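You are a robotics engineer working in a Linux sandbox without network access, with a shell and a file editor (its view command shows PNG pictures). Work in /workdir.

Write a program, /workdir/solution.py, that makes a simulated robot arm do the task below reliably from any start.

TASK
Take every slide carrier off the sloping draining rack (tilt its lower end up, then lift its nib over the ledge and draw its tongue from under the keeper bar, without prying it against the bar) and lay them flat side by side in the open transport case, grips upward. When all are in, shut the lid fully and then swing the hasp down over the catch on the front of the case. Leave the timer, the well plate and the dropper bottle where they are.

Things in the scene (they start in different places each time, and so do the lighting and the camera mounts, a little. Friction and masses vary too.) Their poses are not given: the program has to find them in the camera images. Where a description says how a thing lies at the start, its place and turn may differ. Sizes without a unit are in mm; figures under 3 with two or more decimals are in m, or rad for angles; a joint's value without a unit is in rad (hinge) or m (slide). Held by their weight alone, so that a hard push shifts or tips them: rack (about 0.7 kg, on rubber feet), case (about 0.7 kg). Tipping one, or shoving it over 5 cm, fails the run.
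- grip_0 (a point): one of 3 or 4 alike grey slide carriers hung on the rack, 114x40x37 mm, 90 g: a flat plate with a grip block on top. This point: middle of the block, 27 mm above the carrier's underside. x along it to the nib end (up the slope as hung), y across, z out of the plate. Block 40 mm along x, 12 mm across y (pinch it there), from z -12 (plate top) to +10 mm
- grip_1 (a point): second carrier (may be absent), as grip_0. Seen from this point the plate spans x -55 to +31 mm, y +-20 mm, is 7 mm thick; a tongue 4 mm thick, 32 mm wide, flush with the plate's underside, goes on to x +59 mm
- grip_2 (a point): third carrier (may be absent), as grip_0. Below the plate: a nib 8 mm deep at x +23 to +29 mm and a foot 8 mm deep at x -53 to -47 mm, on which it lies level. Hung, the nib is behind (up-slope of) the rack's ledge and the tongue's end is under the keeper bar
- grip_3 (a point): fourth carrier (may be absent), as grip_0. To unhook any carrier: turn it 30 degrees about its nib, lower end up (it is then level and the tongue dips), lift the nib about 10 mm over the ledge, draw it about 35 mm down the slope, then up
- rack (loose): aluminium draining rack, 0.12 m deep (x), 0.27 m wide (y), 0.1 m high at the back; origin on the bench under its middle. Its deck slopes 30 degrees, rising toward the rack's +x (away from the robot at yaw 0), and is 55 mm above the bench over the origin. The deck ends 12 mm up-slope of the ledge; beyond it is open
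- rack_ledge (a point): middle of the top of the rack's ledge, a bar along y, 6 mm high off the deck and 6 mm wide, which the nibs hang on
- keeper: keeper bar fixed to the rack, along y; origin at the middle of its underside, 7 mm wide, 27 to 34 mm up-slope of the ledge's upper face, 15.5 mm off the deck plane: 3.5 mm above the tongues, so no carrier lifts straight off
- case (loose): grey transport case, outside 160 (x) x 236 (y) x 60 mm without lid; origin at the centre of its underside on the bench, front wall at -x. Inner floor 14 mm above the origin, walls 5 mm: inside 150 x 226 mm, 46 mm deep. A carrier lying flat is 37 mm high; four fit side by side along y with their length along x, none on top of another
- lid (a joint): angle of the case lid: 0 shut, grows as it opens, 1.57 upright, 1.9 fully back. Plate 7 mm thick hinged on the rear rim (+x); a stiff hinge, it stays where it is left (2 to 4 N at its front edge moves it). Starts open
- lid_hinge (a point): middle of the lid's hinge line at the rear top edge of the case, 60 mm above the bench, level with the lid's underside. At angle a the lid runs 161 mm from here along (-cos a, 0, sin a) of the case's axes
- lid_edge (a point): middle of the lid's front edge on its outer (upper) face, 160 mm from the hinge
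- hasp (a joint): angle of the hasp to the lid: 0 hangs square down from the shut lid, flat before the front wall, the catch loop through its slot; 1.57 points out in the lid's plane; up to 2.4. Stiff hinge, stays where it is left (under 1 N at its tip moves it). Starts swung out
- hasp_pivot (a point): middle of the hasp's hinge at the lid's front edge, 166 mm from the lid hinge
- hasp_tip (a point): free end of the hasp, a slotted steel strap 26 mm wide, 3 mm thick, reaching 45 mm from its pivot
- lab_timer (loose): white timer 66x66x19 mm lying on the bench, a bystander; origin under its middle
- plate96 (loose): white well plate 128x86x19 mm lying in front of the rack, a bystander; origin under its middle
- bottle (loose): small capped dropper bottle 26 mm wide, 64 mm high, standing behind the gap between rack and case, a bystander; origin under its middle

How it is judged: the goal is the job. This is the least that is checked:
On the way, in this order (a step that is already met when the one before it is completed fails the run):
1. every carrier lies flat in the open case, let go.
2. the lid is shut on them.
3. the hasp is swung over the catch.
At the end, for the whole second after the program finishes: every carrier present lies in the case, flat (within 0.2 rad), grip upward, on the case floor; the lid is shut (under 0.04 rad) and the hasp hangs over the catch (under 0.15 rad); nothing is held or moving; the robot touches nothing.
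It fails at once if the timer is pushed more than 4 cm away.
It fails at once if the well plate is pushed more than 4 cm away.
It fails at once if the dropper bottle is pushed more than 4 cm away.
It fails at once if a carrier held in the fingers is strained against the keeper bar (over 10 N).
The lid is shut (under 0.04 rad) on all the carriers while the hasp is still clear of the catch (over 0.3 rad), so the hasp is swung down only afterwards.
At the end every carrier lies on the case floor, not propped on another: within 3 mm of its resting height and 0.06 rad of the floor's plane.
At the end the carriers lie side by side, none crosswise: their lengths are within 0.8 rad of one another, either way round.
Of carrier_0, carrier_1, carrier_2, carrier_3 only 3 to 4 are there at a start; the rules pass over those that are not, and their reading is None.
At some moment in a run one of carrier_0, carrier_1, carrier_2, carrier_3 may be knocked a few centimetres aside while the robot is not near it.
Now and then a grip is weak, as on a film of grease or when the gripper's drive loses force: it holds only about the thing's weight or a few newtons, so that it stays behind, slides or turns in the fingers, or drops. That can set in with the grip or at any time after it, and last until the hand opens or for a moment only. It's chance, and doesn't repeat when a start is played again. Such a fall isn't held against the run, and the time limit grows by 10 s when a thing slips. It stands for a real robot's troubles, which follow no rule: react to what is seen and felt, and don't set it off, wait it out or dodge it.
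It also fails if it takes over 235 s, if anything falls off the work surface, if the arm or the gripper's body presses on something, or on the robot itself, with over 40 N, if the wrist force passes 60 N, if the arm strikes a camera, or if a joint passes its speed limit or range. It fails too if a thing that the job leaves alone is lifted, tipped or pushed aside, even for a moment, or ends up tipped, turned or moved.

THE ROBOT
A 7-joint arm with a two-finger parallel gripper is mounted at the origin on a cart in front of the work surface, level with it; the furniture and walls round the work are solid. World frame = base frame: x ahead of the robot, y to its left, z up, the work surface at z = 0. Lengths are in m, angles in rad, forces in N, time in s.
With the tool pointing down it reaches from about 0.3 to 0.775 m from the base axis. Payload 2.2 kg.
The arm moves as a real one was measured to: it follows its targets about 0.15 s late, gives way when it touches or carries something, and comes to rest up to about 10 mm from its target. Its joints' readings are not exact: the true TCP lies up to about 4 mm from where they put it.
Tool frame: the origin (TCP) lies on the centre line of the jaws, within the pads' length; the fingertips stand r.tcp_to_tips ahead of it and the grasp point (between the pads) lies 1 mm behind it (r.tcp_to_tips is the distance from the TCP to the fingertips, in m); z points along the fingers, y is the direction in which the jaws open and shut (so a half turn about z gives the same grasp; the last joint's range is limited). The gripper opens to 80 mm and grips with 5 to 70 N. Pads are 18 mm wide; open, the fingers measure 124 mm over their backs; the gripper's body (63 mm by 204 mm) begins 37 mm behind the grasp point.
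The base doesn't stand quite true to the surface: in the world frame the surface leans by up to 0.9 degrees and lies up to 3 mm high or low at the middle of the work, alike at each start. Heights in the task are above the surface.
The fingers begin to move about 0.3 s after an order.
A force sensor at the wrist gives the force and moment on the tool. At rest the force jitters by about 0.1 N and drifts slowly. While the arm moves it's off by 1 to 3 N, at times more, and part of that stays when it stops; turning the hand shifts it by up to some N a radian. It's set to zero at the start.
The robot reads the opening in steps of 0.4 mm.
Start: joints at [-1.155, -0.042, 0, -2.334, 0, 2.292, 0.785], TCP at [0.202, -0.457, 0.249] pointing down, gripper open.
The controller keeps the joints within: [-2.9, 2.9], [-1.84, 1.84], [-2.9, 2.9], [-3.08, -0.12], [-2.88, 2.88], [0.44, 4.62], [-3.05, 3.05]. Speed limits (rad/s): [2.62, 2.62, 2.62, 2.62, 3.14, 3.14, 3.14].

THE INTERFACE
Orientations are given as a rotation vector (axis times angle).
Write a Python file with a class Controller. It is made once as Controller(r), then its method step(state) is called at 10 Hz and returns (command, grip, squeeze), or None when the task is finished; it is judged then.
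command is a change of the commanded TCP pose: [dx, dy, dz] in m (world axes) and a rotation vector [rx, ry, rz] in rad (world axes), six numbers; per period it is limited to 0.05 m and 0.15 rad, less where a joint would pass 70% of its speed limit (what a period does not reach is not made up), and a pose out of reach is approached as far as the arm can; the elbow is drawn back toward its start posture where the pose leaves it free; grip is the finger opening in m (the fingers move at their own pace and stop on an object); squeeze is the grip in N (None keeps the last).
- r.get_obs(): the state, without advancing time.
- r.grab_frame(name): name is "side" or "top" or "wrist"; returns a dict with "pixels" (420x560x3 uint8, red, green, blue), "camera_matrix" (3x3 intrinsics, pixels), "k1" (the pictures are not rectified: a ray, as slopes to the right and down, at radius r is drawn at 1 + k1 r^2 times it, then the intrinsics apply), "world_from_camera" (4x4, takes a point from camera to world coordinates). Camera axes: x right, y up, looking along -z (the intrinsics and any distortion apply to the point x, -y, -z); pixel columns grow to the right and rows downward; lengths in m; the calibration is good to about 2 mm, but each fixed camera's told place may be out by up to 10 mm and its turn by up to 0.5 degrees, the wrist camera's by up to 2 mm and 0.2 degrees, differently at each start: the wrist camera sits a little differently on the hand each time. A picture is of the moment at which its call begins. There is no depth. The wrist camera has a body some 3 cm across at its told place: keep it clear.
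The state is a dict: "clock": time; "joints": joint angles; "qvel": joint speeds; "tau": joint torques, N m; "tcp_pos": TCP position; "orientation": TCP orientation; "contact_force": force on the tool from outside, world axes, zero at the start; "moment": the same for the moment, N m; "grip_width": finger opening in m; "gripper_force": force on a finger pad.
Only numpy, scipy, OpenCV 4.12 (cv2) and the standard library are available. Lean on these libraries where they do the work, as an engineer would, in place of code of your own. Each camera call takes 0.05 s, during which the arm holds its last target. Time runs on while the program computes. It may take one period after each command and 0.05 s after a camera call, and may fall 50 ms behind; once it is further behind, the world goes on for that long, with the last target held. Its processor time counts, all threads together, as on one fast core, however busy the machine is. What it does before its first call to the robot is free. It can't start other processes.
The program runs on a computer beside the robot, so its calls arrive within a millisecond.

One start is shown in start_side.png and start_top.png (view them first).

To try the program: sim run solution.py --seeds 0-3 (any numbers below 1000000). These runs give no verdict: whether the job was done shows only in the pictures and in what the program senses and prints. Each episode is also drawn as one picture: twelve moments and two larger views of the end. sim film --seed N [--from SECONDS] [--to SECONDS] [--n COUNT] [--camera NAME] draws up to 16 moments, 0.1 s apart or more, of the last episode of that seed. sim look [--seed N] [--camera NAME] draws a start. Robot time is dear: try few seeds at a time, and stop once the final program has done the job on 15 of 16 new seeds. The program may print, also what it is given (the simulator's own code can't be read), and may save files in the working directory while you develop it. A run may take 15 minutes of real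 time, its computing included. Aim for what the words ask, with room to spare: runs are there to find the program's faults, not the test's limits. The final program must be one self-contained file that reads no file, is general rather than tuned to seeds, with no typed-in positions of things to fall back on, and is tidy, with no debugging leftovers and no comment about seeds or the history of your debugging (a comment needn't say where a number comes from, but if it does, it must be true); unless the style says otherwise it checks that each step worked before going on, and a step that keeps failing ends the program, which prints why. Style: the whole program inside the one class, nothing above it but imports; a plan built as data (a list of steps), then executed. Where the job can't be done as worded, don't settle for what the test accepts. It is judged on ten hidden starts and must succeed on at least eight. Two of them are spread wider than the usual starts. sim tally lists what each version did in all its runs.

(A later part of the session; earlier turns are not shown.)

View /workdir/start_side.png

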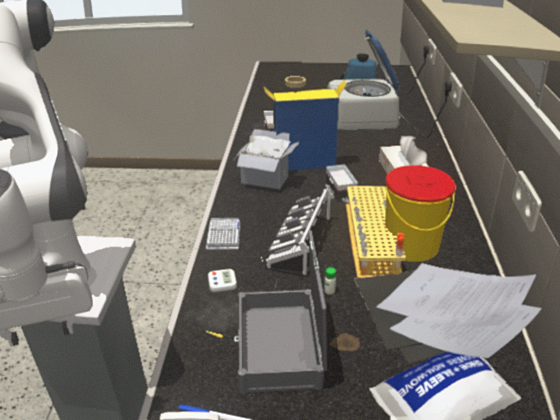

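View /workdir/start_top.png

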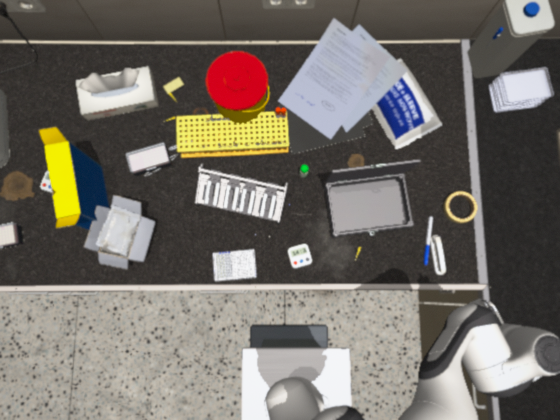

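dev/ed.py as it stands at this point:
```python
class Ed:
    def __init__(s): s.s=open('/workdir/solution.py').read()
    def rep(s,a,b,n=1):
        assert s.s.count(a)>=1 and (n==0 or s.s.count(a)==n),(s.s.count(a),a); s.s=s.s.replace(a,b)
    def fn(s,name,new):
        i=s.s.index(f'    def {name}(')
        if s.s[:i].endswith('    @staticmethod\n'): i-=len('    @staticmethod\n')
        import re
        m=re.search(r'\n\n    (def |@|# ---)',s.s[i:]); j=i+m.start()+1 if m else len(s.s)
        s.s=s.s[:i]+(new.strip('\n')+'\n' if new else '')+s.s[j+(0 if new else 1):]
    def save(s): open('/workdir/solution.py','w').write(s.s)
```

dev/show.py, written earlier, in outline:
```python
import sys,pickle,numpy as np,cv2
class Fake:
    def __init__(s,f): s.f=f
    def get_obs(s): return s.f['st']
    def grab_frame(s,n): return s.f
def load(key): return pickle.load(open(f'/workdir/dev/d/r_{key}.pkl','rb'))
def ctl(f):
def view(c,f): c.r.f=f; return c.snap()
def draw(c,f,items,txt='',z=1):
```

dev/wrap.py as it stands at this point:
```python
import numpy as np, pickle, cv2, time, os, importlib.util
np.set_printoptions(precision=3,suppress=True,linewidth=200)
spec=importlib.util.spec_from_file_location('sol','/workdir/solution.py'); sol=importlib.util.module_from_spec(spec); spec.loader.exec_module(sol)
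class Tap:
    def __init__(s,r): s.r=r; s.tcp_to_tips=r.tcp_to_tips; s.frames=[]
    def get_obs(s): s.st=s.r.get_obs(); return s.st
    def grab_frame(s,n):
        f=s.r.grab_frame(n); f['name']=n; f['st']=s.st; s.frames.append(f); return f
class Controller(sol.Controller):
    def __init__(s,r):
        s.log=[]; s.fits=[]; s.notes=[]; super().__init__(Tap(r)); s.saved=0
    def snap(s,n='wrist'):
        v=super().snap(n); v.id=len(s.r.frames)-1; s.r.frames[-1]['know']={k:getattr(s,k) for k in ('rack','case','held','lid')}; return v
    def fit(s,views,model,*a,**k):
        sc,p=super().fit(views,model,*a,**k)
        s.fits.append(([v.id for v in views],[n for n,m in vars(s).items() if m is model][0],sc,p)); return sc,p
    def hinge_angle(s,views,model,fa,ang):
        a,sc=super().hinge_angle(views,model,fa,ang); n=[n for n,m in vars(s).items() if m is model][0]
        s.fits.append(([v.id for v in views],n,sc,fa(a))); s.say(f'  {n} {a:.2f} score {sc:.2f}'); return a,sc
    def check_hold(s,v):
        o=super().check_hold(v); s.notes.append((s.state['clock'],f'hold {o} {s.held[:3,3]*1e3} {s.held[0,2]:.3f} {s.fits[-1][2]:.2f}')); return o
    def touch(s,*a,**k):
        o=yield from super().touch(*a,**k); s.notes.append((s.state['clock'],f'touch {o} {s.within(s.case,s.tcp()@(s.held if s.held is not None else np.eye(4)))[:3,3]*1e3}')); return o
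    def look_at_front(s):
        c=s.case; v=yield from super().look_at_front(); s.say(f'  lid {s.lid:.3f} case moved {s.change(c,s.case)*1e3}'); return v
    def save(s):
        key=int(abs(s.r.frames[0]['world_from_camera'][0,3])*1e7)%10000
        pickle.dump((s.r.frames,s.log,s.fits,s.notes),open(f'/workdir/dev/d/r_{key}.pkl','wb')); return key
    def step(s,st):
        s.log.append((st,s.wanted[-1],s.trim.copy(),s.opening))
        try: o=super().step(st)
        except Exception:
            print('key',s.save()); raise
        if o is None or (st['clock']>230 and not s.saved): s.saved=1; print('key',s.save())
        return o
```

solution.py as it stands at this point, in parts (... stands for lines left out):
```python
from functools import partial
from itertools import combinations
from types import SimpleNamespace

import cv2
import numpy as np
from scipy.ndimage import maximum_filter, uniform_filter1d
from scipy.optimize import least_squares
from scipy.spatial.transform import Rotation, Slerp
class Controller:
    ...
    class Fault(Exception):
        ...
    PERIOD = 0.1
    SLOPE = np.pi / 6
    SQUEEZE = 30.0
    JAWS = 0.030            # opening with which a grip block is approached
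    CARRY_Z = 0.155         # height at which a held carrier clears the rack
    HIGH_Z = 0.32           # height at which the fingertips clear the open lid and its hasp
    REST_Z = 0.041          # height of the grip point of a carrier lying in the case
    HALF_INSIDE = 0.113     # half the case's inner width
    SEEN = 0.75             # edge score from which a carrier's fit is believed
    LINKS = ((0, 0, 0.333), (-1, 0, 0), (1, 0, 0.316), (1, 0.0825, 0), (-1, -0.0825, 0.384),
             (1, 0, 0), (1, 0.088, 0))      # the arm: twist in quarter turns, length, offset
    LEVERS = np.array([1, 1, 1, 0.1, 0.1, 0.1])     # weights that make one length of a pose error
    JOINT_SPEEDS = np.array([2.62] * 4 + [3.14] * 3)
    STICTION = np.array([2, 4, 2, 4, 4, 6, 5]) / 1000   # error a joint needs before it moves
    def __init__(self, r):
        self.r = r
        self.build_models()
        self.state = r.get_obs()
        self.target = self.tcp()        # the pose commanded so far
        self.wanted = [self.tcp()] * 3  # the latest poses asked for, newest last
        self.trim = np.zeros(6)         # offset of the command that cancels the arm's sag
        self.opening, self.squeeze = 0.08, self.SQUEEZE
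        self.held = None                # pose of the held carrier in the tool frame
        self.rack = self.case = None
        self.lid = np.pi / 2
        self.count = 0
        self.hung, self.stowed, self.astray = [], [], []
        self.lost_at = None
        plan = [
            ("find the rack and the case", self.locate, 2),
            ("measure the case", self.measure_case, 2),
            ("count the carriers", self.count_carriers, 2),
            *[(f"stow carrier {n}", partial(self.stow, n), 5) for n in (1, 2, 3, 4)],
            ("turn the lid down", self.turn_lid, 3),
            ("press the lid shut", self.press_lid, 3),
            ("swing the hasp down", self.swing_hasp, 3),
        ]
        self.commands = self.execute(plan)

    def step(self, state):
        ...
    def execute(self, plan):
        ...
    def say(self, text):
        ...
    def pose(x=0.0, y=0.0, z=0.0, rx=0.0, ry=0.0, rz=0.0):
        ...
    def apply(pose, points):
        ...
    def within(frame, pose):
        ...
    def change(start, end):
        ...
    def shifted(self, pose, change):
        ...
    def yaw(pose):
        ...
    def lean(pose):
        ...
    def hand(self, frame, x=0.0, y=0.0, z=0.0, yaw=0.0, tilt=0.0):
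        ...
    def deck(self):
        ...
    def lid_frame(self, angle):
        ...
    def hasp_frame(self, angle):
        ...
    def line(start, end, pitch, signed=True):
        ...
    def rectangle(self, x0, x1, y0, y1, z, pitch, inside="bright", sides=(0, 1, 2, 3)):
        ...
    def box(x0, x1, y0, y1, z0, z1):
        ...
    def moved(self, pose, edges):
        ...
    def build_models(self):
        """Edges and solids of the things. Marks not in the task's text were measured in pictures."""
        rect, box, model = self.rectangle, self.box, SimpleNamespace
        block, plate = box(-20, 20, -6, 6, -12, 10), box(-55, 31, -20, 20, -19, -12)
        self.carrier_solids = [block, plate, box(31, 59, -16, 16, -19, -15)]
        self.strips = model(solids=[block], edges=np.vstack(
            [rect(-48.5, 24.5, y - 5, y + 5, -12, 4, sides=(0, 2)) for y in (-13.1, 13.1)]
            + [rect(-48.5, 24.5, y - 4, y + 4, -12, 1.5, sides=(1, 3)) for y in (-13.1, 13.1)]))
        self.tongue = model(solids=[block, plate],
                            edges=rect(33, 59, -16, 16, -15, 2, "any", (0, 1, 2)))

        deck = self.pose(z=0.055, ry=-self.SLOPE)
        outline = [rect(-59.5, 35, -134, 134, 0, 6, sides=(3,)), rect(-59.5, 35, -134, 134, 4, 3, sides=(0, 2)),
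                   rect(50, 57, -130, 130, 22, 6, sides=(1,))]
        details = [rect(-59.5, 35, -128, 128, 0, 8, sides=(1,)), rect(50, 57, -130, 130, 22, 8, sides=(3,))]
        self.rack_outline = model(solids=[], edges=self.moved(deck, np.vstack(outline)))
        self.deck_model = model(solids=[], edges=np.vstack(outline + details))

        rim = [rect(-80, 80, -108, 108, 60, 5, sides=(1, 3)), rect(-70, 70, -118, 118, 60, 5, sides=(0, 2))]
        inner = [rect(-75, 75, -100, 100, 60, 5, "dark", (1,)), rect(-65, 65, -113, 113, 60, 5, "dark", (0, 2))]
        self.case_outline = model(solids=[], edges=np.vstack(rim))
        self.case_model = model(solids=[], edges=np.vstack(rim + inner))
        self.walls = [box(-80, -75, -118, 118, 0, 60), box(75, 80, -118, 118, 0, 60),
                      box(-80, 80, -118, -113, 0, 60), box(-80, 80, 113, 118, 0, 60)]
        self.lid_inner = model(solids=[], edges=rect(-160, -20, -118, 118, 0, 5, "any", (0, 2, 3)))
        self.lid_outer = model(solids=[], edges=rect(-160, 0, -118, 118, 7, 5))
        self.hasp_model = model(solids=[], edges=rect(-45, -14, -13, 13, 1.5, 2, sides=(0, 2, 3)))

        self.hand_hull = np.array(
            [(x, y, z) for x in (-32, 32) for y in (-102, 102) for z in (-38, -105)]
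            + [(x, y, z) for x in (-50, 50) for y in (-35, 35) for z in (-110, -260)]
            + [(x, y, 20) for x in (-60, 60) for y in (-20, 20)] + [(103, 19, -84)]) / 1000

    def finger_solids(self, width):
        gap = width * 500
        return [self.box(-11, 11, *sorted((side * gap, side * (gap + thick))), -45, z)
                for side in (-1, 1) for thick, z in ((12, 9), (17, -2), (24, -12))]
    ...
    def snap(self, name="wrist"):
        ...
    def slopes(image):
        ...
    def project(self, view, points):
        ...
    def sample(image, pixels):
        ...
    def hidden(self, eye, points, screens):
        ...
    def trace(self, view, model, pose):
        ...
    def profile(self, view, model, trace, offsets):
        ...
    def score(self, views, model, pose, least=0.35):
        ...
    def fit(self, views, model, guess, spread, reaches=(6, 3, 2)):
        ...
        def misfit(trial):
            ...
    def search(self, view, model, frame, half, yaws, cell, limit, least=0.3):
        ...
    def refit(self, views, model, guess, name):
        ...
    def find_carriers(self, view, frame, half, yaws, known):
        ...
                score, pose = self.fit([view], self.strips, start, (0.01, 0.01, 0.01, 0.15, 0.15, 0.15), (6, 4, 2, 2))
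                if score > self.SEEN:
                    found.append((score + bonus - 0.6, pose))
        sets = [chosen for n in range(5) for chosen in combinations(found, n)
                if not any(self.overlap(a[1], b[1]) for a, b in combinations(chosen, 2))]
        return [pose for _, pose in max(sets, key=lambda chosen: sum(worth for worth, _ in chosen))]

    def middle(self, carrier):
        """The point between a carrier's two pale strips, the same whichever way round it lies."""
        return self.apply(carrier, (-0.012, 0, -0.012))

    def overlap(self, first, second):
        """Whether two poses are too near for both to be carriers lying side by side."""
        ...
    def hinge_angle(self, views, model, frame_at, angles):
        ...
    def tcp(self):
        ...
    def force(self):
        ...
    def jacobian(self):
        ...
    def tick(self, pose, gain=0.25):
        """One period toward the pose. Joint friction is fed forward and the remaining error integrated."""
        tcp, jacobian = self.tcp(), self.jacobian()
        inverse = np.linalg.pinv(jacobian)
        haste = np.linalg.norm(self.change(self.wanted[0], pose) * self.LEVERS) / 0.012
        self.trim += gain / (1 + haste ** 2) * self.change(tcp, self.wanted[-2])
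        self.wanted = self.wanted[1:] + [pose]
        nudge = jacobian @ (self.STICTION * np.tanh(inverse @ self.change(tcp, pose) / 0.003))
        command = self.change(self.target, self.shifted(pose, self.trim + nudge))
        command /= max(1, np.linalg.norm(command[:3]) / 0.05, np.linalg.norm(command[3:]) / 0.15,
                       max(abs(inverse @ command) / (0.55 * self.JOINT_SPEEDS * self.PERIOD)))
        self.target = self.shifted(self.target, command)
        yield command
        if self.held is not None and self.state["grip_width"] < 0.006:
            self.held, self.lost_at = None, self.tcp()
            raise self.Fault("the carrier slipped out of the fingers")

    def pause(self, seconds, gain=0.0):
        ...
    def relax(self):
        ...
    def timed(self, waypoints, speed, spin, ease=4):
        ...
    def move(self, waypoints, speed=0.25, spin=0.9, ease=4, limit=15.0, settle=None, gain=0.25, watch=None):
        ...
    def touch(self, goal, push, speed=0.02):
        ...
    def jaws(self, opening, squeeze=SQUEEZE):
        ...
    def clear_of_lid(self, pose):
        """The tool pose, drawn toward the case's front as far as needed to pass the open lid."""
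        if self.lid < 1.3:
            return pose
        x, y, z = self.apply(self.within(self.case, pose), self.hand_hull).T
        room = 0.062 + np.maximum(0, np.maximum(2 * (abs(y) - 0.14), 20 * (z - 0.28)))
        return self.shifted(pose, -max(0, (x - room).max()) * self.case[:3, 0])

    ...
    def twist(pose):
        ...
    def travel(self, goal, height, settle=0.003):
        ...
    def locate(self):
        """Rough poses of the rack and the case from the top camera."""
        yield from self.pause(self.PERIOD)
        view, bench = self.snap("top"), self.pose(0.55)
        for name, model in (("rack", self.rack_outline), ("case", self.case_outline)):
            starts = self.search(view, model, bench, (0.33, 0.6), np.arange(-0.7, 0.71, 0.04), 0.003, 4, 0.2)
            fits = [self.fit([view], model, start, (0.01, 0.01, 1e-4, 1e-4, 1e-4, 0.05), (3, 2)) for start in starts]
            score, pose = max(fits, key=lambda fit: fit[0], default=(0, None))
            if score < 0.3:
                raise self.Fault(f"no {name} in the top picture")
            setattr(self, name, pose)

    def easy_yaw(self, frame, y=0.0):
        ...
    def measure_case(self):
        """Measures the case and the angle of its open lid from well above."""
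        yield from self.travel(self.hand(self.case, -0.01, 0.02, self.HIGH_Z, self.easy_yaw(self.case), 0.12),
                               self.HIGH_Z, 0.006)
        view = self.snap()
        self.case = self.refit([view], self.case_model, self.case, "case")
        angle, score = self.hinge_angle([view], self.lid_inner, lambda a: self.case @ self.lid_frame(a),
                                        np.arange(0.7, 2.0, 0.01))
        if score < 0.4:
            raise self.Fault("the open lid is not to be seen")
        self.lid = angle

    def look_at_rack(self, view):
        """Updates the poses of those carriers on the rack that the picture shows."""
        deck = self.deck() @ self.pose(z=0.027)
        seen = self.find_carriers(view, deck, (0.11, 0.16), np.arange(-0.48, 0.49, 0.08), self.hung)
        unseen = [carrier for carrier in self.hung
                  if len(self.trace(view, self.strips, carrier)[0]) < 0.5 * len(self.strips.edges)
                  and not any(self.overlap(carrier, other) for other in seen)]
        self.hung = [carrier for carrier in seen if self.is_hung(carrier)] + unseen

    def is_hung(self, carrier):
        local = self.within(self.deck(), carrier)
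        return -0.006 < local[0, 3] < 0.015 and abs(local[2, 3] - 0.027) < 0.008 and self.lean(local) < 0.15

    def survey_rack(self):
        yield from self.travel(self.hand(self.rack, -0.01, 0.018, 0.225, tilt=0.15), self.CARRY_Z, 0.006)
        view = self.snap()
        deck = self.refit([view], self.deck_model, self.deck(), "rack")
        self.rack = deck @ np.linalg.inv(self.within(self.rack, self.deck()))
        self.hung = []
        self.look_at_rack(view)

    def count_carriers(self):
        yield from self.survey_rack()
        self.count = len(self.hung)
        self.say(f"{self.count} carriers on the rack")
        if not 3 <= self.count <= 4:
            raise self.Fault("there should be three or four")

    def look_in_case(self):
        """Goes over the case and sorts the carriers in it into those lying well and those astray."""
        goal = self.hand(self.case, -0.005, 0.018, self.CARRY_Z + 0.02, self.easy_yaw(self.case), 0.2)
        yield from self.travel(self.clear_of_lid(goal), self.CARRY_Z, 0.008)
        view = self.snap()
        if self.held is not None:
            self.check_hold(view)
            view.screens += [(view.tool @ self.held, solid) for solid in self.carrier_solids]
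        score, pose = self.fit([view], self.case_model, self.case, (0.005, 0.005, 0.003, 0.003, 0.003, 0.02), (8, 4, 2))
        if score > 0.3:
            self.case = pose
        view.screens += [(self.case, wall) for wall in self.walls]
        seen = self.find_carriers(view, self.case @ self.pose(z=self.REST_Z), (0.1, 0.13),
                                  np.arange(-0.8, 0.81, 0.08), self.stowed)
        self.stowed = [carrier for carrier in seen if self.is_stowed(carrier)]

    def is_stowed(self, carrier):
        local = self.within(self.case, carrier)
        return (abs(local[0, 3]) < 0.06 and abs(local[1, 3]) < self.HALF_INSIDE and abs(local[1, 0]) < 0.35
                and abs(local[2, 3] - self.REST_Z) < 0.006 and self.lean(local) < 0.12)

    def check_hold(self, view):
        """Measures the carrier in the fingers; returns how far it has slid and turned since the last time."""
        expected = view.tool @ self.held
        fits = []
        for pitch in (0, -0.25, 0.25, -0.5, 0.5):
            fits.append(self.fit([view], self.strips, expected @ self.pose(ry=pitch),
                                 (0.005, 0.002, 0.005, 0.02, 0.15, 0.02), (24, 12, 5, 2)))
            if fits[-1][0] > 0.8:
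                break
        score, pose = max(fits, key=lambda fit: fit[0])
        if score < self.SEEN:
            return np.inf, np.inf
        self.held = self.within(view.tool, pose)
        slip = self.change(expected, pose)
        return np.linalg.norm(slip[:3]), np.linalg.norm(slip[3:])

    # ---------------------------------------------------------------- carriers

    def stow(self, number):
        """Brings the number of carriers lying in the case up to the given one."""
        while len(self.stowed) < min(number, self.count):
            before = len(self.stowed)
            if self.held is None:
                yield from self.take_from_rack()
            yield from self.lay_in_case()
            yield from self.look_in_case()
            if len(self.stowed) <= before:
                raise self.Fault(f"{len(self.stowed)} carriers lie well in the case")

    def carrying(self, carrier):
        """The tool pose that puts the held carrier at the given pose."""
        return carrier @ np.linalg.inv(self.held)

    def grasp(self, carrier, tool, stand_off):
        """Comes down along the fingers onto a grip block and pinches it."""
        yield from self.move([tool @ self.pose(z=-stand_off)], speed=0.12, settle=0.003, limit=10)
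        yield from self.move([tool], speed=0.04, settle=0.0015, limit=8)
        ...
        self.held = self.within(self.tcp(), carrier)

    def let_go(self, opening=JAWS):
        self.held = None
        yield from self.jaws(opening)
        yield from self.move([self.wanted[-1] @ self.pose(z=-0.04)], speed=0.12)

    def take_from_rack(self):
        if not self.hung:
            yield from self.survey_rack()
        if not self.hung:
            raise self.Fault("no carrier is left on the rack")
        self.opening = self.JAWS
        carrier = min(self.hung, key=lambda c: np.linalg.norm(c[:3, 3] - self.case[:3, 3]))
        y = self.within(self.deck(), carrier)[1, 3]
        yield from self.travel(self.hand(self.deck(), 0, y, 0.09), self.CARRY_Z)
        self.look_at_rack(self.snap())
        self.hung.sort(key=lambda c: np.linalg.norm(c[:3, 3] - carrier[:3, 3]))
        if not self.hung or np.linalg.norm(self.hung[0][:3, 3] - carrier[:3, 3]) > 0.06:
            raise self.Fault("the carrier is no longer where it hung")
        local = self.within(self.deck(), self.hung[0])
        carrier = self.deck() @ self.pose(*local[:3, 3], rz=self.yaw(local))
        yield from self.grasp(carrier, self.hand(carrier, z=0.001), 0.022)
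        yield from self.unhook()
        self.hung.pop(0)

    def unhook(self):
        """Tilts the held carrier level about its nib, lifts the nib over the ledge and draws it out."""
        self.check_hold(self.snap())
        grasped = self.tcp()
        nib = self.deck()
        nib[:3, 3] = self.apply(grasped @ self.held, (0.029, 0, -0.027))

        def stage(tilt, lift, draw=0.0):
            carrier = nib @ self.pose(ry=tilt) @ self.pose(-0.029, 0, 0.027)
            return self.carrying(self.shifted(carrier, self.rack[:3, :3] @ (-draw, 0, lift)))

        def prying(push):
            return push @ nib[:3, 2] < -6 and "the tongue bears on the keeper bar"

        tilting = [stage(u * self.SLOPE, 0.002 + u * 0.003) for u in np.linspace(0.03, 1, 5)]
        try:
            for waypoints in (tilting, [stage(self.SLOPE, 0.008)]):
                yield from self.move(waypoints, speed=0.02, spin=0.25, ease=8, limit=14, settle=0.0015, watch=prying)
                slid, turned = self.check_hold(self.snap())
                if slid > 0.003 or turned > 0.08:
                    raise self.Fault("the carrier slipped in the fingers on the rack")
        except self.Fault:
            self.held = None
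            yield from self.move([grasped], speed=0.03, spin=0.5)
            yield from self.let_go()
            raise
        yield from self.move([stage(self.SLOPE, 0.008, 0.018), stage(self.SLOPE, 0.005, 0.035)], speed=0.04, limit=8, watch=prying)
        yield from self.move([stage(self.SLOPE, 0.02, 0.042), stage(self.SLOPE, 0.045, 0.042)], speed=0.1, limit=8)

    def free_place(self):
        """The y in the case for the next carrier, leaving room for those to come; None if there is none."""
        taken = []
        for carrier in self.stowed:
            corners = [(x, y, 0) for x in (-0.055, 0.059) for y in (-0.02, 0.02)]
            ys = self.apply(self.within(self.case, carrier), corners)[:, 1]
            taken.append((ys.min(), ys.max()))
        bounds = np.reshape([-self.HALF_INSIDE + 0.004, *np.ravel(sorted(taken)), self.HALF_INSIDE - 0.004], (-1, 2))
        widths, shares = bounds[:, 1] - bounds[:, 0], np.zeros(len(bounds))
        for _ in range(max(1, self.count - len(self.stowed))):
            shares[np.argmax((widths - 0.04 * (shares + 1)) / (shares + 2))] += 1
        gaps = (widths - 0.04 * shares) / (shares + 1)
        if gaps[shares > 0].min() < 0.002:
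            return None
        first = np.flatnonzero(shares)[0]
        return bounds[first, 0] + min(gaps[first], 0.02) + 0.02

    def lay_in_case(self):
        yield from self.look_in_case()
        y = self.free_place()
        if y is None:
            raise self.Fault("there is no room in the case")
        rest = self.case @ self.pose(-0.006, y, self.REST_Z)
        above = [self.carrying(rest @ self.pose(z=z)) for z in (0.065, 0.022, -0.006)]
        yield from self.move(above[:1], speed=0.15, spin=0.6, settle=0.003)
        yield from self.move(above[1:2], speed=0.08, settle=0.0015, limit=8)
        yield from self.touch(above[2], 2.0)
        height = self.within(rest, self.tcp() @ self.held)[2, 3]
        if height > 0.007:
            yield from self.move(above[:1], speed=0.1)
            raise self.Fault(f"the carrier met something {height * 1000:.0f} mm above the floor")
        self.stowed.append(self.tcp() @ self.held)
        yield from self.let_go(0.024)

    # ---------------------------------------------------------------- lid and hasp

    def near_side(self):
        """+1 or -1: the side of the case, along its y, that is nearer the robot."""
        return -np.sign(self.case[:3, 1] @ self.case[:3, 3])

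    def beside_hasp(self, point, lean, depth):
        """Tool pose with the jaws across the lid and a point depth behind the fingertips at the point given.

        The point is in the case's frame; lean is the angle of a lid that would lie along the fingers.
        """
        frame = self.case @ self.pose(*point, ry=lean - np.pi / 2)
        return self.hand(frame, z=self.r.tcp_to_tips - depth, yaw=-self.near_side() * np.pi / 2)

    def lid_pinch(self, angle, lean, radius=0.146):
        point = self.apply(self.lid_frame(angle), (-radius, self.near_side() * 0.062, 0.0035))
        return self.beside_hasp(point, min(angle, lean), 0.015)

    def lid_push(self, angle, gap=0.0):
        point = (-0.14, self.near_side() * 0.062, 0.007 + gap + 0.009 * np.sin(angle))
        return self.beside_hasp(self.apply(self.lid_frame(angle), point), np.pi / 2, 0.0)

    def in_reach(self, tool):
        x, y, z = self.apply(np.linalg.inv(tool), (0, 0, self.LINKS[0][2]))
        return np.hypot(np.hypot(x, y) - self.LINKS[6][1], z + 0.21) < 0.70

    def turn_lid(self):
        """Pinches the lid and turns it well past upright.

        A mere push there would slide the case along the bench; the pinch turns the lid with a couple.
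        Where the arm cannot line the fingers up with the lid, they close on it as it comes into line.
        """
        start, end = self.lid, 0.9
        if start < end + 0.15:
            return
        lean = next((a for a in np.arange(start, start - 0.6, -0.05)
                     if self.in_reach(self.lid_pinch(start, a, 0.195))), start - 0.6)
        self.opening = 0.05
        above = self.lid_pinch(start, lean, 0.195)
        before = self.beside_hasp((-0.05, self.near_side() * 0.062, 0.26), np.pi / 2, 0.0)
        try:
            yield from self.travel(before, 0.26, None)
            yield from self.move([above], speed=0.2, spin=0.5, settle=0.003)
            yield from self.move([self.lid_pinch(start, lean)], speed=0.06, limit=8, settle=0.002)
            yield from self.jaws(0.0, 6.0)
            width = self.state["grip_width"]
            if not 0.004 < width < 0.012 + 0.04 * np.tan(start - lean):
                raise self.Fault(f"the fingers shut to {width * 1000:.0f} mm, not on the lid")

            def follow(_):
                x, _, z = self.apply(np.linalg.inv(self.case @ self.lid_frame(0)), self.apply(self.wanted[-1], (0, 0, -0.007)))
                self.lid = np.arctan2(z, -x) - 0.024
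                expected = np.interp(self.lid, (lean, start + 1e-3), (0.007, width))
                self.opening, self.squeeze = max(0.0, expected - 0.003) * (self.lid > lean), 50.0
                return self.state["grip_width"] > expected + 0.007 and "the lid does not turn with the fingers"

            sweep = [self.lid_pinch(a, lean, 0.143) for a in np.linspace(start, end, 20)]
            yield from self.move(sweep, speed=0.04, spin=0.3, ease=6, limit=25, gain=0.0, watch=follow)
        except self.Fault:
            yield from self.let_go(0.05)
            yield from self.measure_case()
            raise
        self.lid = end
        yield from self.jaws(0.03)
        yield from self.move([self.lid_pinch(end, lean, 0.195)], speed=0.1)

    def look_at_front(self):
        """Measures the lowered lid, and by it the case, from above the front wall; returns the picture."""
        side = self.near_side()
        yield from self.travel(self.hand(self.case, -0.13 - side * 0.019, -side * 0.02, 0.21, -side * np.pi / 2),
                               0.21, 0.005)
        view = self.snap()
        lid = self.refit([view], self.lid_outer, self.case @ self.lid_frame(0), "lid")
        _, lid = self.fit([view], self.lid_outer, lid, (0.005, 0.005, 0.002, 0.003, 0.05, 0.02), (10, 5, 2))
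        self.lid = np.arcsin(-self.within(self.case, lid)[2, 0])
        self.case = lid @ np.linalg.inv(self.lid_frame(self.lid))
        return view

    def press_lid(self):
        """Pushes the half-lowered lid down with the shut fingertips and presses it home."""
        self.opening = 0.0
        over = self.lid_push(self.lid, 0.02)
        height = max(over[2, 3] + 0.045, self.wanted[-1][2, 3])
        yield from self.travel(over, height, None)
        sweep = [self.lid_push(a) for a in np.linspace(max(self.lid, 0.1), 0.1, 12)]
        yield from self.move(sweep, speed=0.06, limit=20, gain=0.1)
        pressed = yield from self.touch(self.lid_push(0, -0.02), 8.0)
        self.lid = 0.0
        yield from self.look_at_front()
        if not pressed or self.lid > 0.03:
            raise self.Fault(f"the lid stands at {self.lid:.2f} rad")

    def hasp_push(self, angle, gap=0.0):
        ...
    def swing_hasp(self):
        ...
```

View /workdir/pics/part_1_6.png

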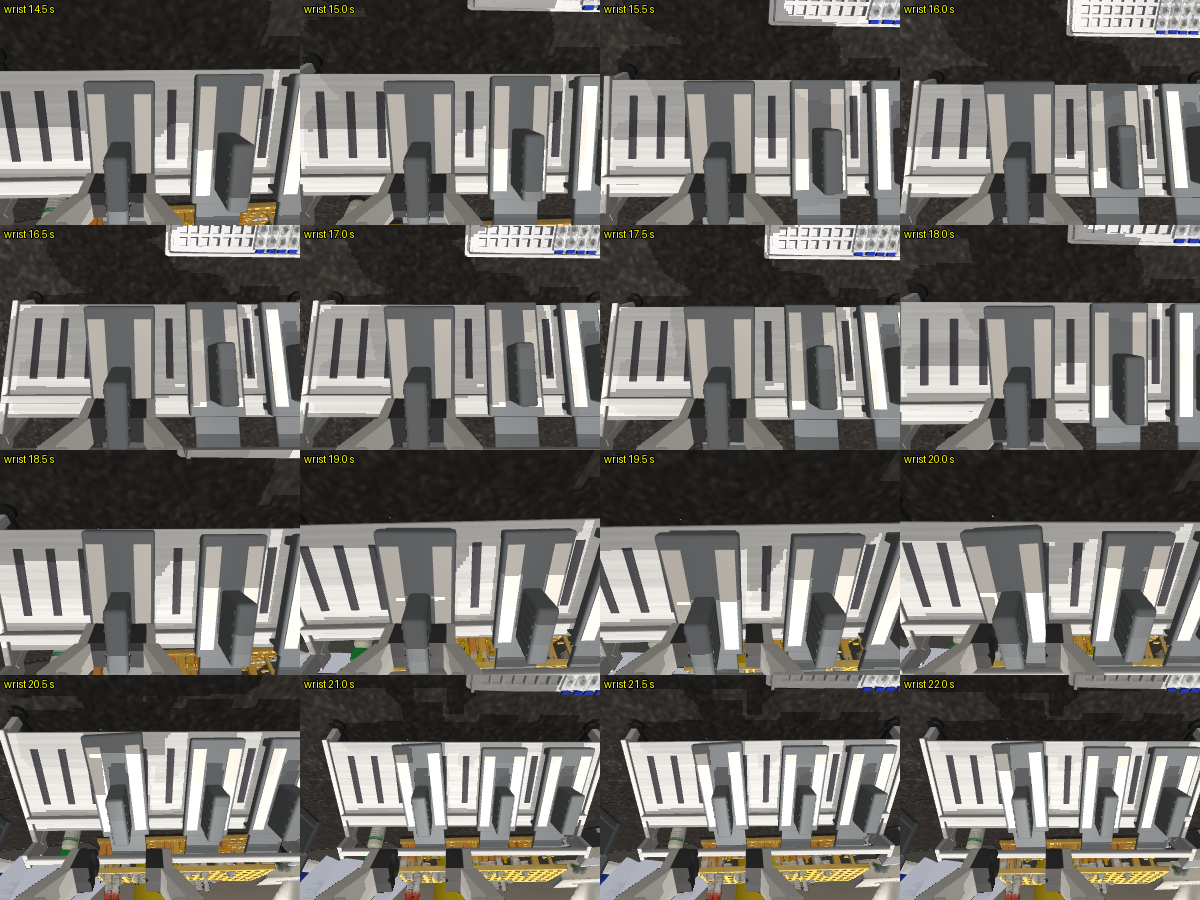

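```bash
cd /workdir/dev; python3 - <<'E'
from ed import Ed
e=Ed()
e.rep("from itertools import combinations\n","from itertools import combinations, product\n")
e.rep("        self.hung, self.stowed, self.astray = [], [], []\n        self.lost_at = None\n","        self.hung, self.stowed = [], []\n        self.last_seen = None           # where the carrier last handled was\n")
e.rep("self.held, self.lost_at = None, self.tcp()","self.held, self.last_seen = None, self.tcp()")
e.rep('''        self.tongue = model(solids=[block, plate],
                            edges=rect(33, 59, -16, 16, -15, 2, "any", (0, 1, 2)))
''','''        self.tongue = model(solids=[block, plate], edges=np.vstack(
            [rect(35, 59, -16, 16, -15, 2, "any", (0, 1, 2)), rect(-20, 20, -6, 6, 10, 2, "any", (1, 3))]))
        self.carrier_feet = np.array(
            [(x, y, z) for x, z in ((-55, -19), (-53, -27), (29, -27), (59, -19)) for y in (-20, 20)]) / 1000
''')
e.rep('''
        rim = [''','''        self.deck_solids = [box(-62, 35, -134, 134, -30, 4), box(50, 57, -134, 134, 15, 22),
                            box(35, 60, -140, -128, -30, 24), box(35, 60, 128, 140, -30, 24)]

        rim = [''')
e.rep('''        self.lid_inner =''','''        self.lid_solid = box(-161, 0, -118, 118, 0, 7)
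        self.lid_inner =''')
e.rep('''(103, 19, -84)]) / 1000
''','''(103, 19, -84)]) / 1000
        self.hand_skin = np.array(
            [*product(np.linspace(-32, 32, 9), np.linspace(-102, 102, 27), (-38, -70, -105)),
             *product((-50, 0, 50), (-50, 0, 50), (-110, -160, -210)), *product((70, 100), (4, 34), (-69, -99)),
             *[(x, side * (19 - 0.4 * (z - 8)), z) for x in (-9, 9) for side in (-1, 1) for z in range(8, -38, -4)]]) / 1000
''')
e.fn('refit','''
    def refit(self, view, model, guess, name):
        """Measures the rack, the case or the lid near a rough pose."""
        starts = self.search(view, model, guess, (0.14, 0.18), np.arange(-0.12, 0.13, 0.02), 0.002, 3, 0.15)
        level = [self.shifted(guess, (*(start - guess)[:2, 3], 0, 0, 0, self.yaw(start) - self.yaw(guess)))
                 for start in starts]
        score, pose = self.best_fit([view], model, [guess] + level, (0.01, 0.01, 0.01, 0.01, 0.005, 0.05), (12, 6, 3, 2))
        if score < 0.55:
            raise self.Fault(f"the {name} is not where it was seen")
        return pose

    def best_fit(self, views, model, starts, spread, reaches, enough=1.0):
        """The best of the fits from several starts; stops at the first that scores enough."""
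        best = 0.0, None
        for start in starts:
            best = max(best, self.fit(views, model, start, spread, reaches), key=lambda fit: fit[0])
            if best[0] > enough:
                break
        return best
''')
e.rep("self.refit([view]","self.refit(view",3)
e.rep('''            fits = [self.fit([view], model, start, (0.01, 0.01, 1e-4, 1e-4, 1e-4, 0.05), (3, 2)) for start in starts]
            score, pose = max(fits, key=lambda fit: fit[0], default=(0, None))
            if score < 0.3:''','''            score, pose = self.best_fit([view], model, starts, (0.01, 0.01, 1e-4, 1e-4, 1e-4, 0.05), (3, 2))
            if score < 0.6:''')
e.rep('''    def middle(self''','''    def find_strays(self, views, spot):
        """Carriers not yet accounted for, lying face up at any height and slant, seen in two pictures."""
        found, tried = [], []
        for z in (0.03, 0.06, 0.09):
            frame = self.pose(*spot, z)
            for start in self.search(views[0], self.strips, frame, (0.17, 0.2), np.arange(-1.6, 1.6, 0.08), 0.002, 12):
                pixel = self.project(views[0], self.middle(start))
                others = [self.project(views[0], self.middle(c)) for c in self.hung + self.stowed] + tried
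                if all(np.linalg.norm(pixel - other) > 10 for other in others):
                    tried.append(pixel)
                    found.append(self.fit_slanted(views, start))
        return [pose for score, pose in sorted(found, key=lambda fit: -fit[0]) if score > self.SEEN
                and not any(self.overlap(known, pose) and abs(self.within(known, pose)[2, 3]) < 0.008
                            for known in self.hung + self.stowed)]

    def fit_slanted(self, views, start):
        """Fits a carrier whose slant and distance are unknown, and settles which end is its tongue."""
        loose = (0.02, 0.02, 0.03, 0.4, 0.4, 0.2)
        centre = self.pose(-0.012, 0, -0.012)
        slants = [start @ centre @ self.pose(rx=roll, ry=pitch) @ np.linalg.inv(centre)
                  for roll, pitch in ((0, 0), (0, 0.5), (0, -0.5), (0.5, 0), (-0.5, 0))]
        fits = [self.fit(views[:1], self.strips, slants[0], loose, (10, 6, 3))]
        if fits[0][0] < 0.5:
            return fits[0]
        fits += [self.fit(views[:1], self.strips, slant, loose, (10, 6, 3)) for slant in slants[1:]]
        ways = [way for score, pose in fits if score > 0.65 for way in (pose, self.reversed(pose))]
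        score, pose = self.best_fit(views, self.strips, ways, loose, (10, 5, 2), 0.88)
        return (score, self.tongue_forward(views, pose)) if score else (0.0, None)

    def reversed(self, carrier):
        """The pose of a carrier with the same strips but its tongue at the other end."""
        return carrier @ self.pose(-0.024, rz=np.pi)

    def tongue_forward(self, views, carrier):
        return max((carrier, self.reversed(carrier)), key=lambda pose: self.score(views, self.tongue, pose, 0.7))

    def middle(self''')
e.rep('''        if self.lid < 1.3:
            return pose
        x, y, z = self.apply(self.within(self.case, pose), self.hand_hull).T
        room = 0.062 + np.maximum(0, np.maximum(2 * (abs(y) - 0.14), 20 * (z - 0.28)))
''','''        if self.lid < 1.2:
            return pose
        x, y, z = self.apply(self.within(self.case, pose), self.hand_hull).T
        room = 0.064 - np.maximum(0, (z - 0.06) / np.tan(self.lid))
        room += np.maximum(0, np.maximum(2 * (abs(y) - 0.14), 20 * (z - 0.28)))
''')
e.rep("0.064 - np.maximum(0, (z - 0.06) / np.tan(self.lid))","0.064 - np.maximum(0, z - 0.06) * max(0, np.cos(self.lid))")
e.fn('look_at_rack','''
    def with_unseen(self, view, seen, known):
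        """The carriers seen, and those known from before that the picture could not have shown."""
        return seen + [carrier for carrier in known
                       if len(self.trace(view, self.strips, carrier)[0]) < 0.5 * len(self.strips.edges)
                       and not any(self.overlap(carrier, other) for other in seen)]

    def look_at_rack(self, view):
        """Updates the poses of the hung carriers; returns how many carriers the picture shows."""
        deck = self.deck() @ self.pose(z=0.027)
        seen = self.find_carriers(view, deck, (0.11, 0.16), np.arange(-0.48, 0.49, 0.08), self.hung)
        self.hung = self.with_unseen(view, [carrier for carrier in seen if self.is_hung(carrier)], self.hung)
        return len(seen)
''')
e.rep('''        self.hung = []
        self.look_at_rack(view)
''','''        self.hung, self.last_seen = [], self.rack
        return self.look_at_rack(view)
''')
e.rep('''        yield from self.survey_rack()
        self.count = len(self.hung)
''','''        self.count = yield from self.survey_rack()
''')
e.rep('''        return -0.006 < local[0, 3] < 0.015 and abs(local[2, 3] - 0.027) < 0.008 and self.lean(local) < 0.15''',
'''        return (-0.005 < local[0, 3] < 0.015 and abs(local[2, 3] - 0.028) < 0.008
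                and self.lean(local) < 0.15 and local[0, 0] > 0.8)''')
e.fn('look_in_case','''
    def look_in_case(self, y=0.0):
        """Goes over the case at y and updates the poses of the carriers that lie well in it."""
        z = self.CARRY_Z + (0.035 if self.held is None else 0.0)
        goal = self.hand(self.case, -0.005, y, z, self.easy_yaw(self.case, y), 0.15)
        yield from self.travel(self.clear_of_lid(goal), self.CARRY_Z, 0.008)
        view = self.snap()
        if self.held is not None:
            self.check_hold(view)
            view.screens += [(view.tool @ self.held, solid) for solid in self.carrier_solids]
        score, pose = self.fit([view], self.case_model, self.case, (0.005, 0.005, 0.002, 0.002, 0.002, 0.02), (10, 4, 2))
        if score > 0.5:
            self.case = pose
        elif self.held is None:
            self.case = self.refit(view, self.case_model, self.case, "case")
        view.screens += [(self.case, wall) for wall in self.walls]
        seen = self.find_carriers(view, self.case @ self.pose(z=self.REST_Z), (0.1, 0.13),
                                  np.arange(-0.64, 0.65, 0.08), self.stowed)
        self.stowed = self.with_unseen(view, [carrier for carrier in seen if self.is_stowed(carrier)], self.stowed)
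''')
e.fn('check_hold','''
    def check_hold(self, view):
        """Measures the carrier in the fingers; tells whether it is still held as it was."""
        expected = view.tool @ self.held
        starts = [expected @ self.pose(y=y) for y in (0, 0.002, -0.002)]
        starts += [expected @ self.pose(z=z, ry=pitch) for z in (0, -0.008) for pitch in (0.15, -0.15, 0.35, -0.35, 0.55, -0.55)]
        score, pose = self.best_fit([view], self.strips, starts, (0.005, 0.002, 0.005, 0.02, 0.15, 0.02), (12, 6, 3, 2), 0.87)
        if score < self.SEEN:
            return False
        self.held = self.within(view.tool, pose)
        slip = self.change(expected, pose)
        return np.linalg.norm(slip[:3]) < 0.003 and np.linalg.norm(slip[3:]) < 0.1
''')
e.fn('stow','''
    def stow(self, number):
        """Brings the number of carriers lying well in the case up to the given one."""
        while len(self.stowed) < min(number, self.count):
            before = len(self.stowed)
            if self.held is None:
                missing = len(self.hung) + len(self.stowed) < self.count
                yield from self.retrieve() if missing else self.take_from_rack()
            if self.held is not None:
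                yield from self.lay_in_case()
            yield from self.look_in_case()
            if len(self.stowed) <= before:
                raise self.Fault(f"{len(self.stowed)} carriers lie well in the case")
''')
e.fn('grasp','''
    def grasp(self, carrier, tool):
        """Comes down along the fingers onto a grip block and pinches it."""
        self.last_seen = carrier
        yield from self.move([tool @ self.pose(z=-0.022)], speed=0.12, settle=0.003, limit=10)
        yield from self.move([tool], speed=0.04, settle=0.0015, limit=9)
        opening = self.opening
        yield from self.jaws(0.0)
        width, force = self.state["grip_width"], self.state["gripper_force"]
        if not 0.009 < width < 0.016 or force < self.SQUEEZE / 2:
            yield from self.let_go(opening)
            raise self.Fault(f"no firm hold of the grip block: {width * 1000:.0f} mm, {force:.0f} N")
        self.held = self.within(self.tcp(), carrier)
        self.check_hold(self.snap())
''')
e.fn('take_from_rack','''
    def take_from_rack(self):
        """Picks the hung carrier nearest the case."""
        self.opening = self.JAWS
        carrier = min(self.hung, key=lambda c: np.linalg.norm(c[:3, 3] - self.case[:3, 3]))
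        y = self.within(self.deck(), carrier)[1, 3]
        yield from self.travel(self.hand(self.deck(), 0, y, 0.09), self.CARRY_Z)
        self.look_at_rack(self.snap())
        self.hung.sort(key=lambda c: np.linalg.norm(c[:3, 3] - carrier[:3, 3]))
        if not self.hung or np.linalg.norm(self.hung[0][:3, 3] - carrier[:3, 3]) > 0.03:
            yield from self.survey_rack()
            raise self.Fault("the carrier is no longer where it hung")
        local = self.within(self.deck(), self.hung[0])
        carrier = self.deck() @ self.pose(*local[:3, 3], rz=self.yaw(local))
        yield from self.grasp(carrier, self.hand(carrier))
        self.hung.pop(0)
        yield from self.unhook()
''')
e.fn('unhook','''
    def unhook(self):
        """Tilts the held carrier level about its nib, lifts the nib over the ledge and draws it out.

        If that goes wrong while the carrier is still in the fingers, it is hung up again.
        """
        heel = self.pose(0.029, 0, -0.027)
        pivot = self.deck()
        pivot[:3, 3] = (self.tcp() @ self.held @ heel)[:3, 3]

        def stage(tilt, lift, draw=0.0):
            carrier = pivot @ self.pose(ry=tilt * self.SLOPE) @ np.linalg.inv(heel)
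            return self.carrying(self.shifted(carrier, self.rack[:3, :3] @ (-draw, 0, lift)))

        def prying(push):
            return push @ pivot[:3, 2] < -6 and "the tongue bears on the keeper bar"

        try:
            for waypoints in ([stage(u, 0.002 + 0.003 * u) for u in np.linspace(0.03, 1, 5)], [stage(1, 0.008)]):
                yield from self.move(waypoints, speed=0.02, spin=0.25, ease=8, limit=14, settle=0.0015, watch=prying)
                if not self.check_hold(self.snap()) or self.state["gripper_force"] < self.SQUEEZE / 2:
                    raise self.Fault("the grip is failing on the rack")
            yield from self.move([stage(1, 0.008, 0.018), stage(1, 0.005, 0.035)], speed=0.04, limit=8, watch=prying)
        except self.Fault:
            if self.held is not None:
                self.check_hold(self.snap())
                drawn = self.within(pivot, self.tcp() @ self.held @ heel)[0, 3] < -0.002
                back = [stage(1, 0.008, -0.003)] * int(drawn) + [stage(0, 0.0025, -0.003)]
                yield from self.move(back, speed=0.02, spin=0.25, ease=8, settle=0.0015)
                self.hung.append(self.tcp() @ self.held)
                yield from self.let_go()
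            raise
        yield from self.move([stage(1, 0.02, 0.042), stage(1, 0.045, 0.042)], speed=0.1, limit=8)

    def retrieve(self):
        """Looks for a carrier that was dropped or knocked, and picks it up unless it lies well already."""
        self.opening = 0.06
        before_rack = self.rack @ self.pose(-0.07)
        for place in (self.last_seen, before_rack, self.case, (self.rack + self.case) / 2):
            spot, views = place[:2, 3], []
            for y in (0.0, 0.07):
                goal = self.clear_of_lid(self.hand(self.pose(*spot), -0.01, y, 0.24, np.arctan2(spot[1], spot[0]) / 2))
                yield from self.travel(goal, 0.2, 0.01)
                views.append(self.snap())
            for carrier in self.find_strays(views, spot)[:1]:
                if self.is_hung(carrier):
                    yield from self.survey_rack()
                    if self.hung:
                        yield from self.take_from_rack()
                elif not self.is_stowed(carrier):
                    yield from self.pick_stray(carrier, views)
                else:
                    self.stowed.append(carrier)
                return
        raise self.Fault("a carrier is missing and none is to be seen face up")

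    def clearance(self, tool):
        """Least distance of the hand from the bench, the rack, the case and the other carriers."""
        solids = ([(self.deck(), s) for s in self.deck_solids] + [(self.case, s) for s in self.walls]
                  + [(self.case @ self.lid_frame(self.lid), self.lid_solid)]
                  + [(c, self.carrier_solids[0]) for c in self.hung + self.stowed])
        points = self.apply(tool, self.hand_skin)
        gaps = [points[:, 2].min() - 0.005]
        for pose, (low, high) in solids:
            local = self.apply(np.linalg.inv(pose), points)
            gaps.append(np.maximum(low - local, local - high).max(1).min())
        return min(gaps)

    def stray_grasp(self, carrier):
        """The grasp of a stray carrier that has most room and is least askew."""
        options = []
        for yaw, tilt, x, z in product((0, np.pi), (0, 0.2, -0.2, 0.4, -0.4), (0, 0.01, -0.01), (0.001, 0.006)):
            tool = self.hand(carrier, x, 0, z, yaw, tilt)
            lean = np.arccos(-tool[2, 2])
            if lean < 0.9 and -1.9 < self.twist(tool) < 3.9:
                room = min(0.008, self.clearance(tool), self.clearance(tool @ self.pose(z=-0.05)))
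                options.append((room - 0.005 * abs(tilt) - 0.1 * abs(x) - 0.3 * z - 0.001 * (lean + yaw), tool))
        if not options:
            raise self.Fault("the stray carrier lies too steeply to be picked")
        return max(options, key=lambda option: option[0])[1]

    def pick_stray(self, carrier, views):
        self.opening, self.last_seen = 0.024, carrier
        yield from self.travel(self.stray_grasp(carrier) @ self.pose(z=-0.06), 0.2)
        view = self.snap()
        score, closer = self.fit([view], self.strips, carrier, (0.005, 0.005, 0.005, 0.05, 0.05, 0.05), (12, 5, 2))
        if score > self.SEEN:
            carrier = closer
        tool = min((self.stray_grasp(carrier), self.wanted[-1] @ self.pose(z=0.06)),
                   key=lambda pose: np.linalg.norm(self.change(self.wanted[-1], pose)[3:]) > 0.5)
        yield from self.grasp(carrier, tool)
        yield from self.move([self.shifted(tool, -0.02 * tool[:3, 2] + (0, 0, 0.02))], speed=0.05, limit=10)
''')
e.fn('free_place','''
    def free_place(self):
        """The y in the case for the next carrier: the far end of the free room, close to its neighbour."""
        side, edge, gap = self.near_side(), self.HALF_INSIDE - 0.012, 0.005
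        spans = [side * self.apply(self.within(self.case, c), self.carrier_feet)[:, 1] for c in self.stowed]
        taken = sorted((span.min() - gap, span.max() + gap) for span in spans)
        starts, ends = np.reshape([-edge, *np.ravel(taken), edge], (-1, 2)).T
        spare = ends - starts - 0.04
        best = np.argmax(spare >= 0) if spare.max() >= 0 else np.argmax(spare)
        if spare[best] < -0.008:
            raise self.Fault("there is no room in the case")
        return side * (starts[best] + 0.02 + min(0, spare[best] / 2))
''')
e.fn('lay_in_case','''
    def lay_in_case(self):
        """Lowers the held carrier onto the case's floor, as level as the hand can hold it there."""
        yield from self.look_in_case(self.free_place())
        y = self.free_place()
        level = self.within(self.hand(np.eye(4)), np.eye(4)) @ np.linalg.inv(self.held)
        tilt = np.arcsin(-self.held[2, 0] * np.sign(-self.held[0, 0]))
        tool = self.hand(np.eye(4), tilt=np.clip(tilt, -0.03, 0.2))
        feet = self.apply(tool @ self.held, self.carrier_feet)
        offset = (-0.004 - (feet[:, 0].min() + feet[:, 0].max()) / 2, y - feet[:, 1].mean(), 0.014 - feet[:, 2].min())
        rest = self.case @ self.shifted(tool, offset)
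        high, near, low = (self.shifted(rest, (0, 0, z)) for z in (0.065, 0.025, -0.006))
        yield from self.move([high], speed=0.12, spin=0.5, settle=0.004)
        yield from self.move([near], speed=0.06, settle=0.0015, limit=8)
        yield from self.touch(low, 2.0)
        height = self.change(rest, self.tcp())[2]
        if height > 0.007:
            yield from self.move([high], speed=0.1)
            raise self.Fault(f"the carrier met something {height * 1000:.0f} mm above the floor")
        self.last_seen = self.tcp() @ self.held
        self.stowed.append(self.last_seen)
        yield from self.let_go(0.02)
''')
e.rep("        level = self.within(self.hand(np.eye(4)), np.eye(4)) @ np.linalg.inv(self.held)\n        tilt = np.arcsin(-self.held[2, 0] * np.sign(-self.held[0, 0]))\n","        tilt = np.arcsin(-self.held[0, 2])\n")
e.rep("self.move([self.wanted[-1] @ self.pose(z=-0.04)], speed=0.12)","self.move([self.wanted[-1] @ self.pose(z=-0.03)], speed=0.06)")
e.rep("start, end = self.lid, 0.9","start, end = self.lid, 1.05")
e.rep("        yield from self.travel(over, height, None)","        yield from self.travel(over, height)")
e.rep('''        yield from self.travel(self.hand(self.case, -0.13 - side * 0.019, -side * 0.02, 0.21, -side * np.pi / 2),
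                               0.21, 0.005)
''','''        yield from self.travel(self.beside_hasp((-0.1 - side * 0.019, side * 0.02, 0.27), np.pi / 2 - 0.15, 0.0), 0.2, 0.006)
''')
e.save()
s=open('wrap.py').read()
s=s.replace("        try: o=super().step(st)","""        if s.held is not None and st['gripper_force']<15 and st['clock']>getattr(s,'tw',0)+1: s.tw=st['clock']; s.say(f"  weak force {st['gripper_force']:.1f} w {st['grip_width']*1e3:.1f}")
        try: o=super().step(st)""")
s=s.replace("    def save(s):","""    def with_unseen(s,v,seen,known):
        o=super().with_unseen(v,seen,known)
        for c in seen:
            d=min([np.linalg.norm(s.middle(c)-s.middle(k)) for k in known],default=0)
            if d>.006: s.say(f'  carrier moved {d*1e3:.0f} mm at {c[:3,3]} yaw {s.yaw(c):.2f}')
        if len(o)<len(known): s.say(f'  lost sight: {len(known)} -> {len(o)}')
        s.notes.append((s.state['clock'],'seen '+' '.join(str((s.within(s.case if s.is_stowed(c) else s.deck(),c)[:3,3]*1e3).round(1)) for c in o)))
        return o
    def save(s):""")
s=s.replace("for k in ('rack','case','held','lid')}","for k in ('rack','case','held','lid')}|{'hung':list(s.hung),'stowed':list(s.stowed)}")
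open('wrap.py','w').write(s)
E
python3 - <<'E'
import sys; sys.path.insert(0,'/workdir/dev')
from show import *
fr,log,fits,notes=load('6a'); c=ctl(fr[-1])
for yaw in (0,np.pi):
  for t in (.15,-.15):
    held=np.linalg.inv(c.hand(np.eye(4),yaw=yaw,tilt=t)); print(yaw,t,np.arcsin(-held[0,2]), c.lean(c.hand(np.eye(4),tilt=np.arcsin(-held[0,2]))@held))
E
```

```text
0 0.15 0.15 1.4901161193847656e-08
0 -0.15 -0.1499999999999998 0.0
3.141592653589793 0.15 0.15 1.4901161193847656e-08
3.141592653589793 -0.15 -0.1499999999999998 0.0
```

```bash
cd /workdir/dev; python3 - <<'E'
from ed import Ed
e=Ed()
e.rep('''                options.append((room - 0.005 * abs(tilt) - 0.1 * abs(x) - 0.3 * z - 0.001 * (lean + yaw), tool))''',
'''                turn = np.linalg.norm(self.change(self.wanted[-1], tool)[3:])
                options.append((room - 0.005 * abs(tilt) - 0.1 * abs(x) - 0.3 * z - 0.002 * turn, tool))''')
e.rep('''            lean = np.arccos(-tool[2, 2])
            if lean < 0.9 and''','''            if np.arccos(-tool[2, 2]) < 0.9 and''')
e.rep('''            carrier = closer
        tool = min((self.stray_grasp(carrier), self.wanted[-1] @ self.pose(z=0.06)),
                   key=lambda pose: np.linalg.norm(self.change(self.wanted[-1], pose)[3:]) > 0.5)
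''','''            carrier = self.tongue_forward(views + [view], closer)
        tool = self.stray_grasp(carrier)
''')
e.save()
E
cd ..; time sim run dev/wrap.py --seeds 6-9
```

```text
seed 6: ran (112.72 s, 2.08 s of it while the program computed)
  peaks (forces smoothed over 0.04 s; joint_speed as a share of its limit): {'wrist_N': 15.37, 'joint_speed': 0.69}
  printed:
    [  0.1 s] find the rack and the case: done
    [  6.2 s]   lid_inner 1.47 score 0.59
    [  6.2 s] measure the case: done
    [  8.5 s] 3 carriers on the rack
    [  8.5 s] count the carriers: done
    [ 31.0 s] stow carrier 1: done
    [ 47.6 s]   carrier moved 64 mm at [ 0.595 -0.249  0.044] yaw 0.15
    [ 56.2 s] stow carrier 2: done
    [ 80.4 s] stow carrier 3: done
    [ 80.4 s] stow carrier 4: done
    [ 90.8 s] turn the lid down: done
    [ 98.6 s]   lid -0.009 case moved [-2.34   3.458  5.388  6.657 -0.295 38.833]
    [ 98.6 s] press the lid shut: done
    [111.2 s]   lid -0.005 case moved [-0.823  0.267 -1.202  2.371 -0.049  0.111]
    [111.2 s]   hasp_model -0.02 score 0.49
    [111.2 s] swing the hasp down: done
    key 7373
seed 7: ran (114.51 s, 2.06 s of it while the program computed)
  peaks (forces smoothed over 0.04 s; joint_speed as a share of its limit): {'wrist_N': 13.55, 'joint_speed': 0.69}
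  printed:
    [  0.1 s] find the rack and the case: done
    [  6.2 s]   lid_inner 1.58 score 0.48
    [  6.2 s] measure the case: done
    [  8.6 s] 3 carriers on the rack
    [  8.6 s] count the carriers: done
    [ 30.6 s] stow carrier 1: done
    [ 55.6 s] stow carrier 2: done
    [ 81.2 s] stow carrier 3: done
    [ 81.2 s] stow carrier 4: done
    [ 91.6 s] turn the lid down: done
    [ 99.3 s]   lid -0.008 case moved [-3.412  2.41   5.317  5.179  0.72  45.714]
    [ 99.3 s] press the lid shut: done
    [113.0 s]   lid -0.007 case moved [-1.045  0.001 -0.986  1.5    0.251  0.058]
    [113.0 s]   hasp_model -0.02 score 0.58
    [113.0 s] swing the hasp down: done
    key 7234
seed 8: ran (119.01 s, 4.21 s of it while the program computed)
  peaks (forces smoothed over 0.04 s; joint_speed as a share of its limit): {'wrist_N': 12.36, 'joint_speed': 0.7}
  printed:
    [  0.1 s] find the rack and the case: done
    [  6.1 s]   lid_inner 1.56 score 0.74
    [  6.1 s] measure the case: done
    [  8.5 s] 3 carriers on the rack
    [  8.5 s] count the carriers: done
    [ 35.5 s] stow carrier 1: done
    [ 38.3 s]   carrier moved 20 mm at [0.481 0.333 0.081] yaw 0.21
    [ 59.6 s] stow carrier 2: done
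    [ 85.2 s] stow carrier 3: done
    [ 85.2 s] stow carrier 4: done
    [ 95.6 s] turn the lid down: done
    [103.7 s]   lid -0.008 case moved [-2.776  3.812  5.556  4.6   -0.308 33.429]
    [103.7 s] press the lid shut: done
    [117.5 s]   lid -0.010 case moved [ 0.882 -1.203  0.318 -1.258  0.04  -2.418]
    [117.5 s]   hasp_model -0.02 score 0.41
    [117.5 s] swing the hasp down: done
    key 6015
seed 9: ran (141.22 s, 2.67 s of it while the program computed)
  peaks (forces smoothed over 0.04 s; joint_speed as a share of its limit): {'wrist_N': 11.43, 'joint_speed': 0.7}
  printed:
    [  0.1 s] find the rack and the case: done
    [  6.6 s]   lid_inner 1.61 score 0.62
    [  6.6 s] measure the case: done
    [  9.2 s] 4 carriers on the rack
    [  9.2 s] count the carriers: done
    [ 33.0 s] stow carrier 1: done
    [ 36.6 s]   carrier moved 15 mm at [0.485 0.312 0.08 ] yaw 0.13
    [ 57.4 s] stow carrier 2: done
    [ 82.8 s] stow carrier 3: done
    [107.6 s] stow carrier 4: done
    [118.2 s] turn the lid down: done
    [126.3 s]   lid -0.013 case moved [ 1.484  1.447  5.766  8.673  1.594 58.154]
    [126.3 s] press the lid shut: done
    [139.8 s]   lid -0.012 case moved [-0.852  0.296 -0.786  3.228  0.709 -2.885]
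    [139.8 s]   hasp_model 0.04 score 0.76
    [139.8 s] swing the hasp down: done
    key 9057
seed 6 drawn, picture: /workdir/pics/film_10_6.png
seed 7 drawn, picture: /workdir/pics/film_10_7.png
seed 8 drawn, picture: /workdir/pics/film_10_8.png
seed 9 drawn, picture: /workdir/pics/film_10_9.png
4 run

real	2m36.156s
user	0m0.033s
sys	0m0.004s
```

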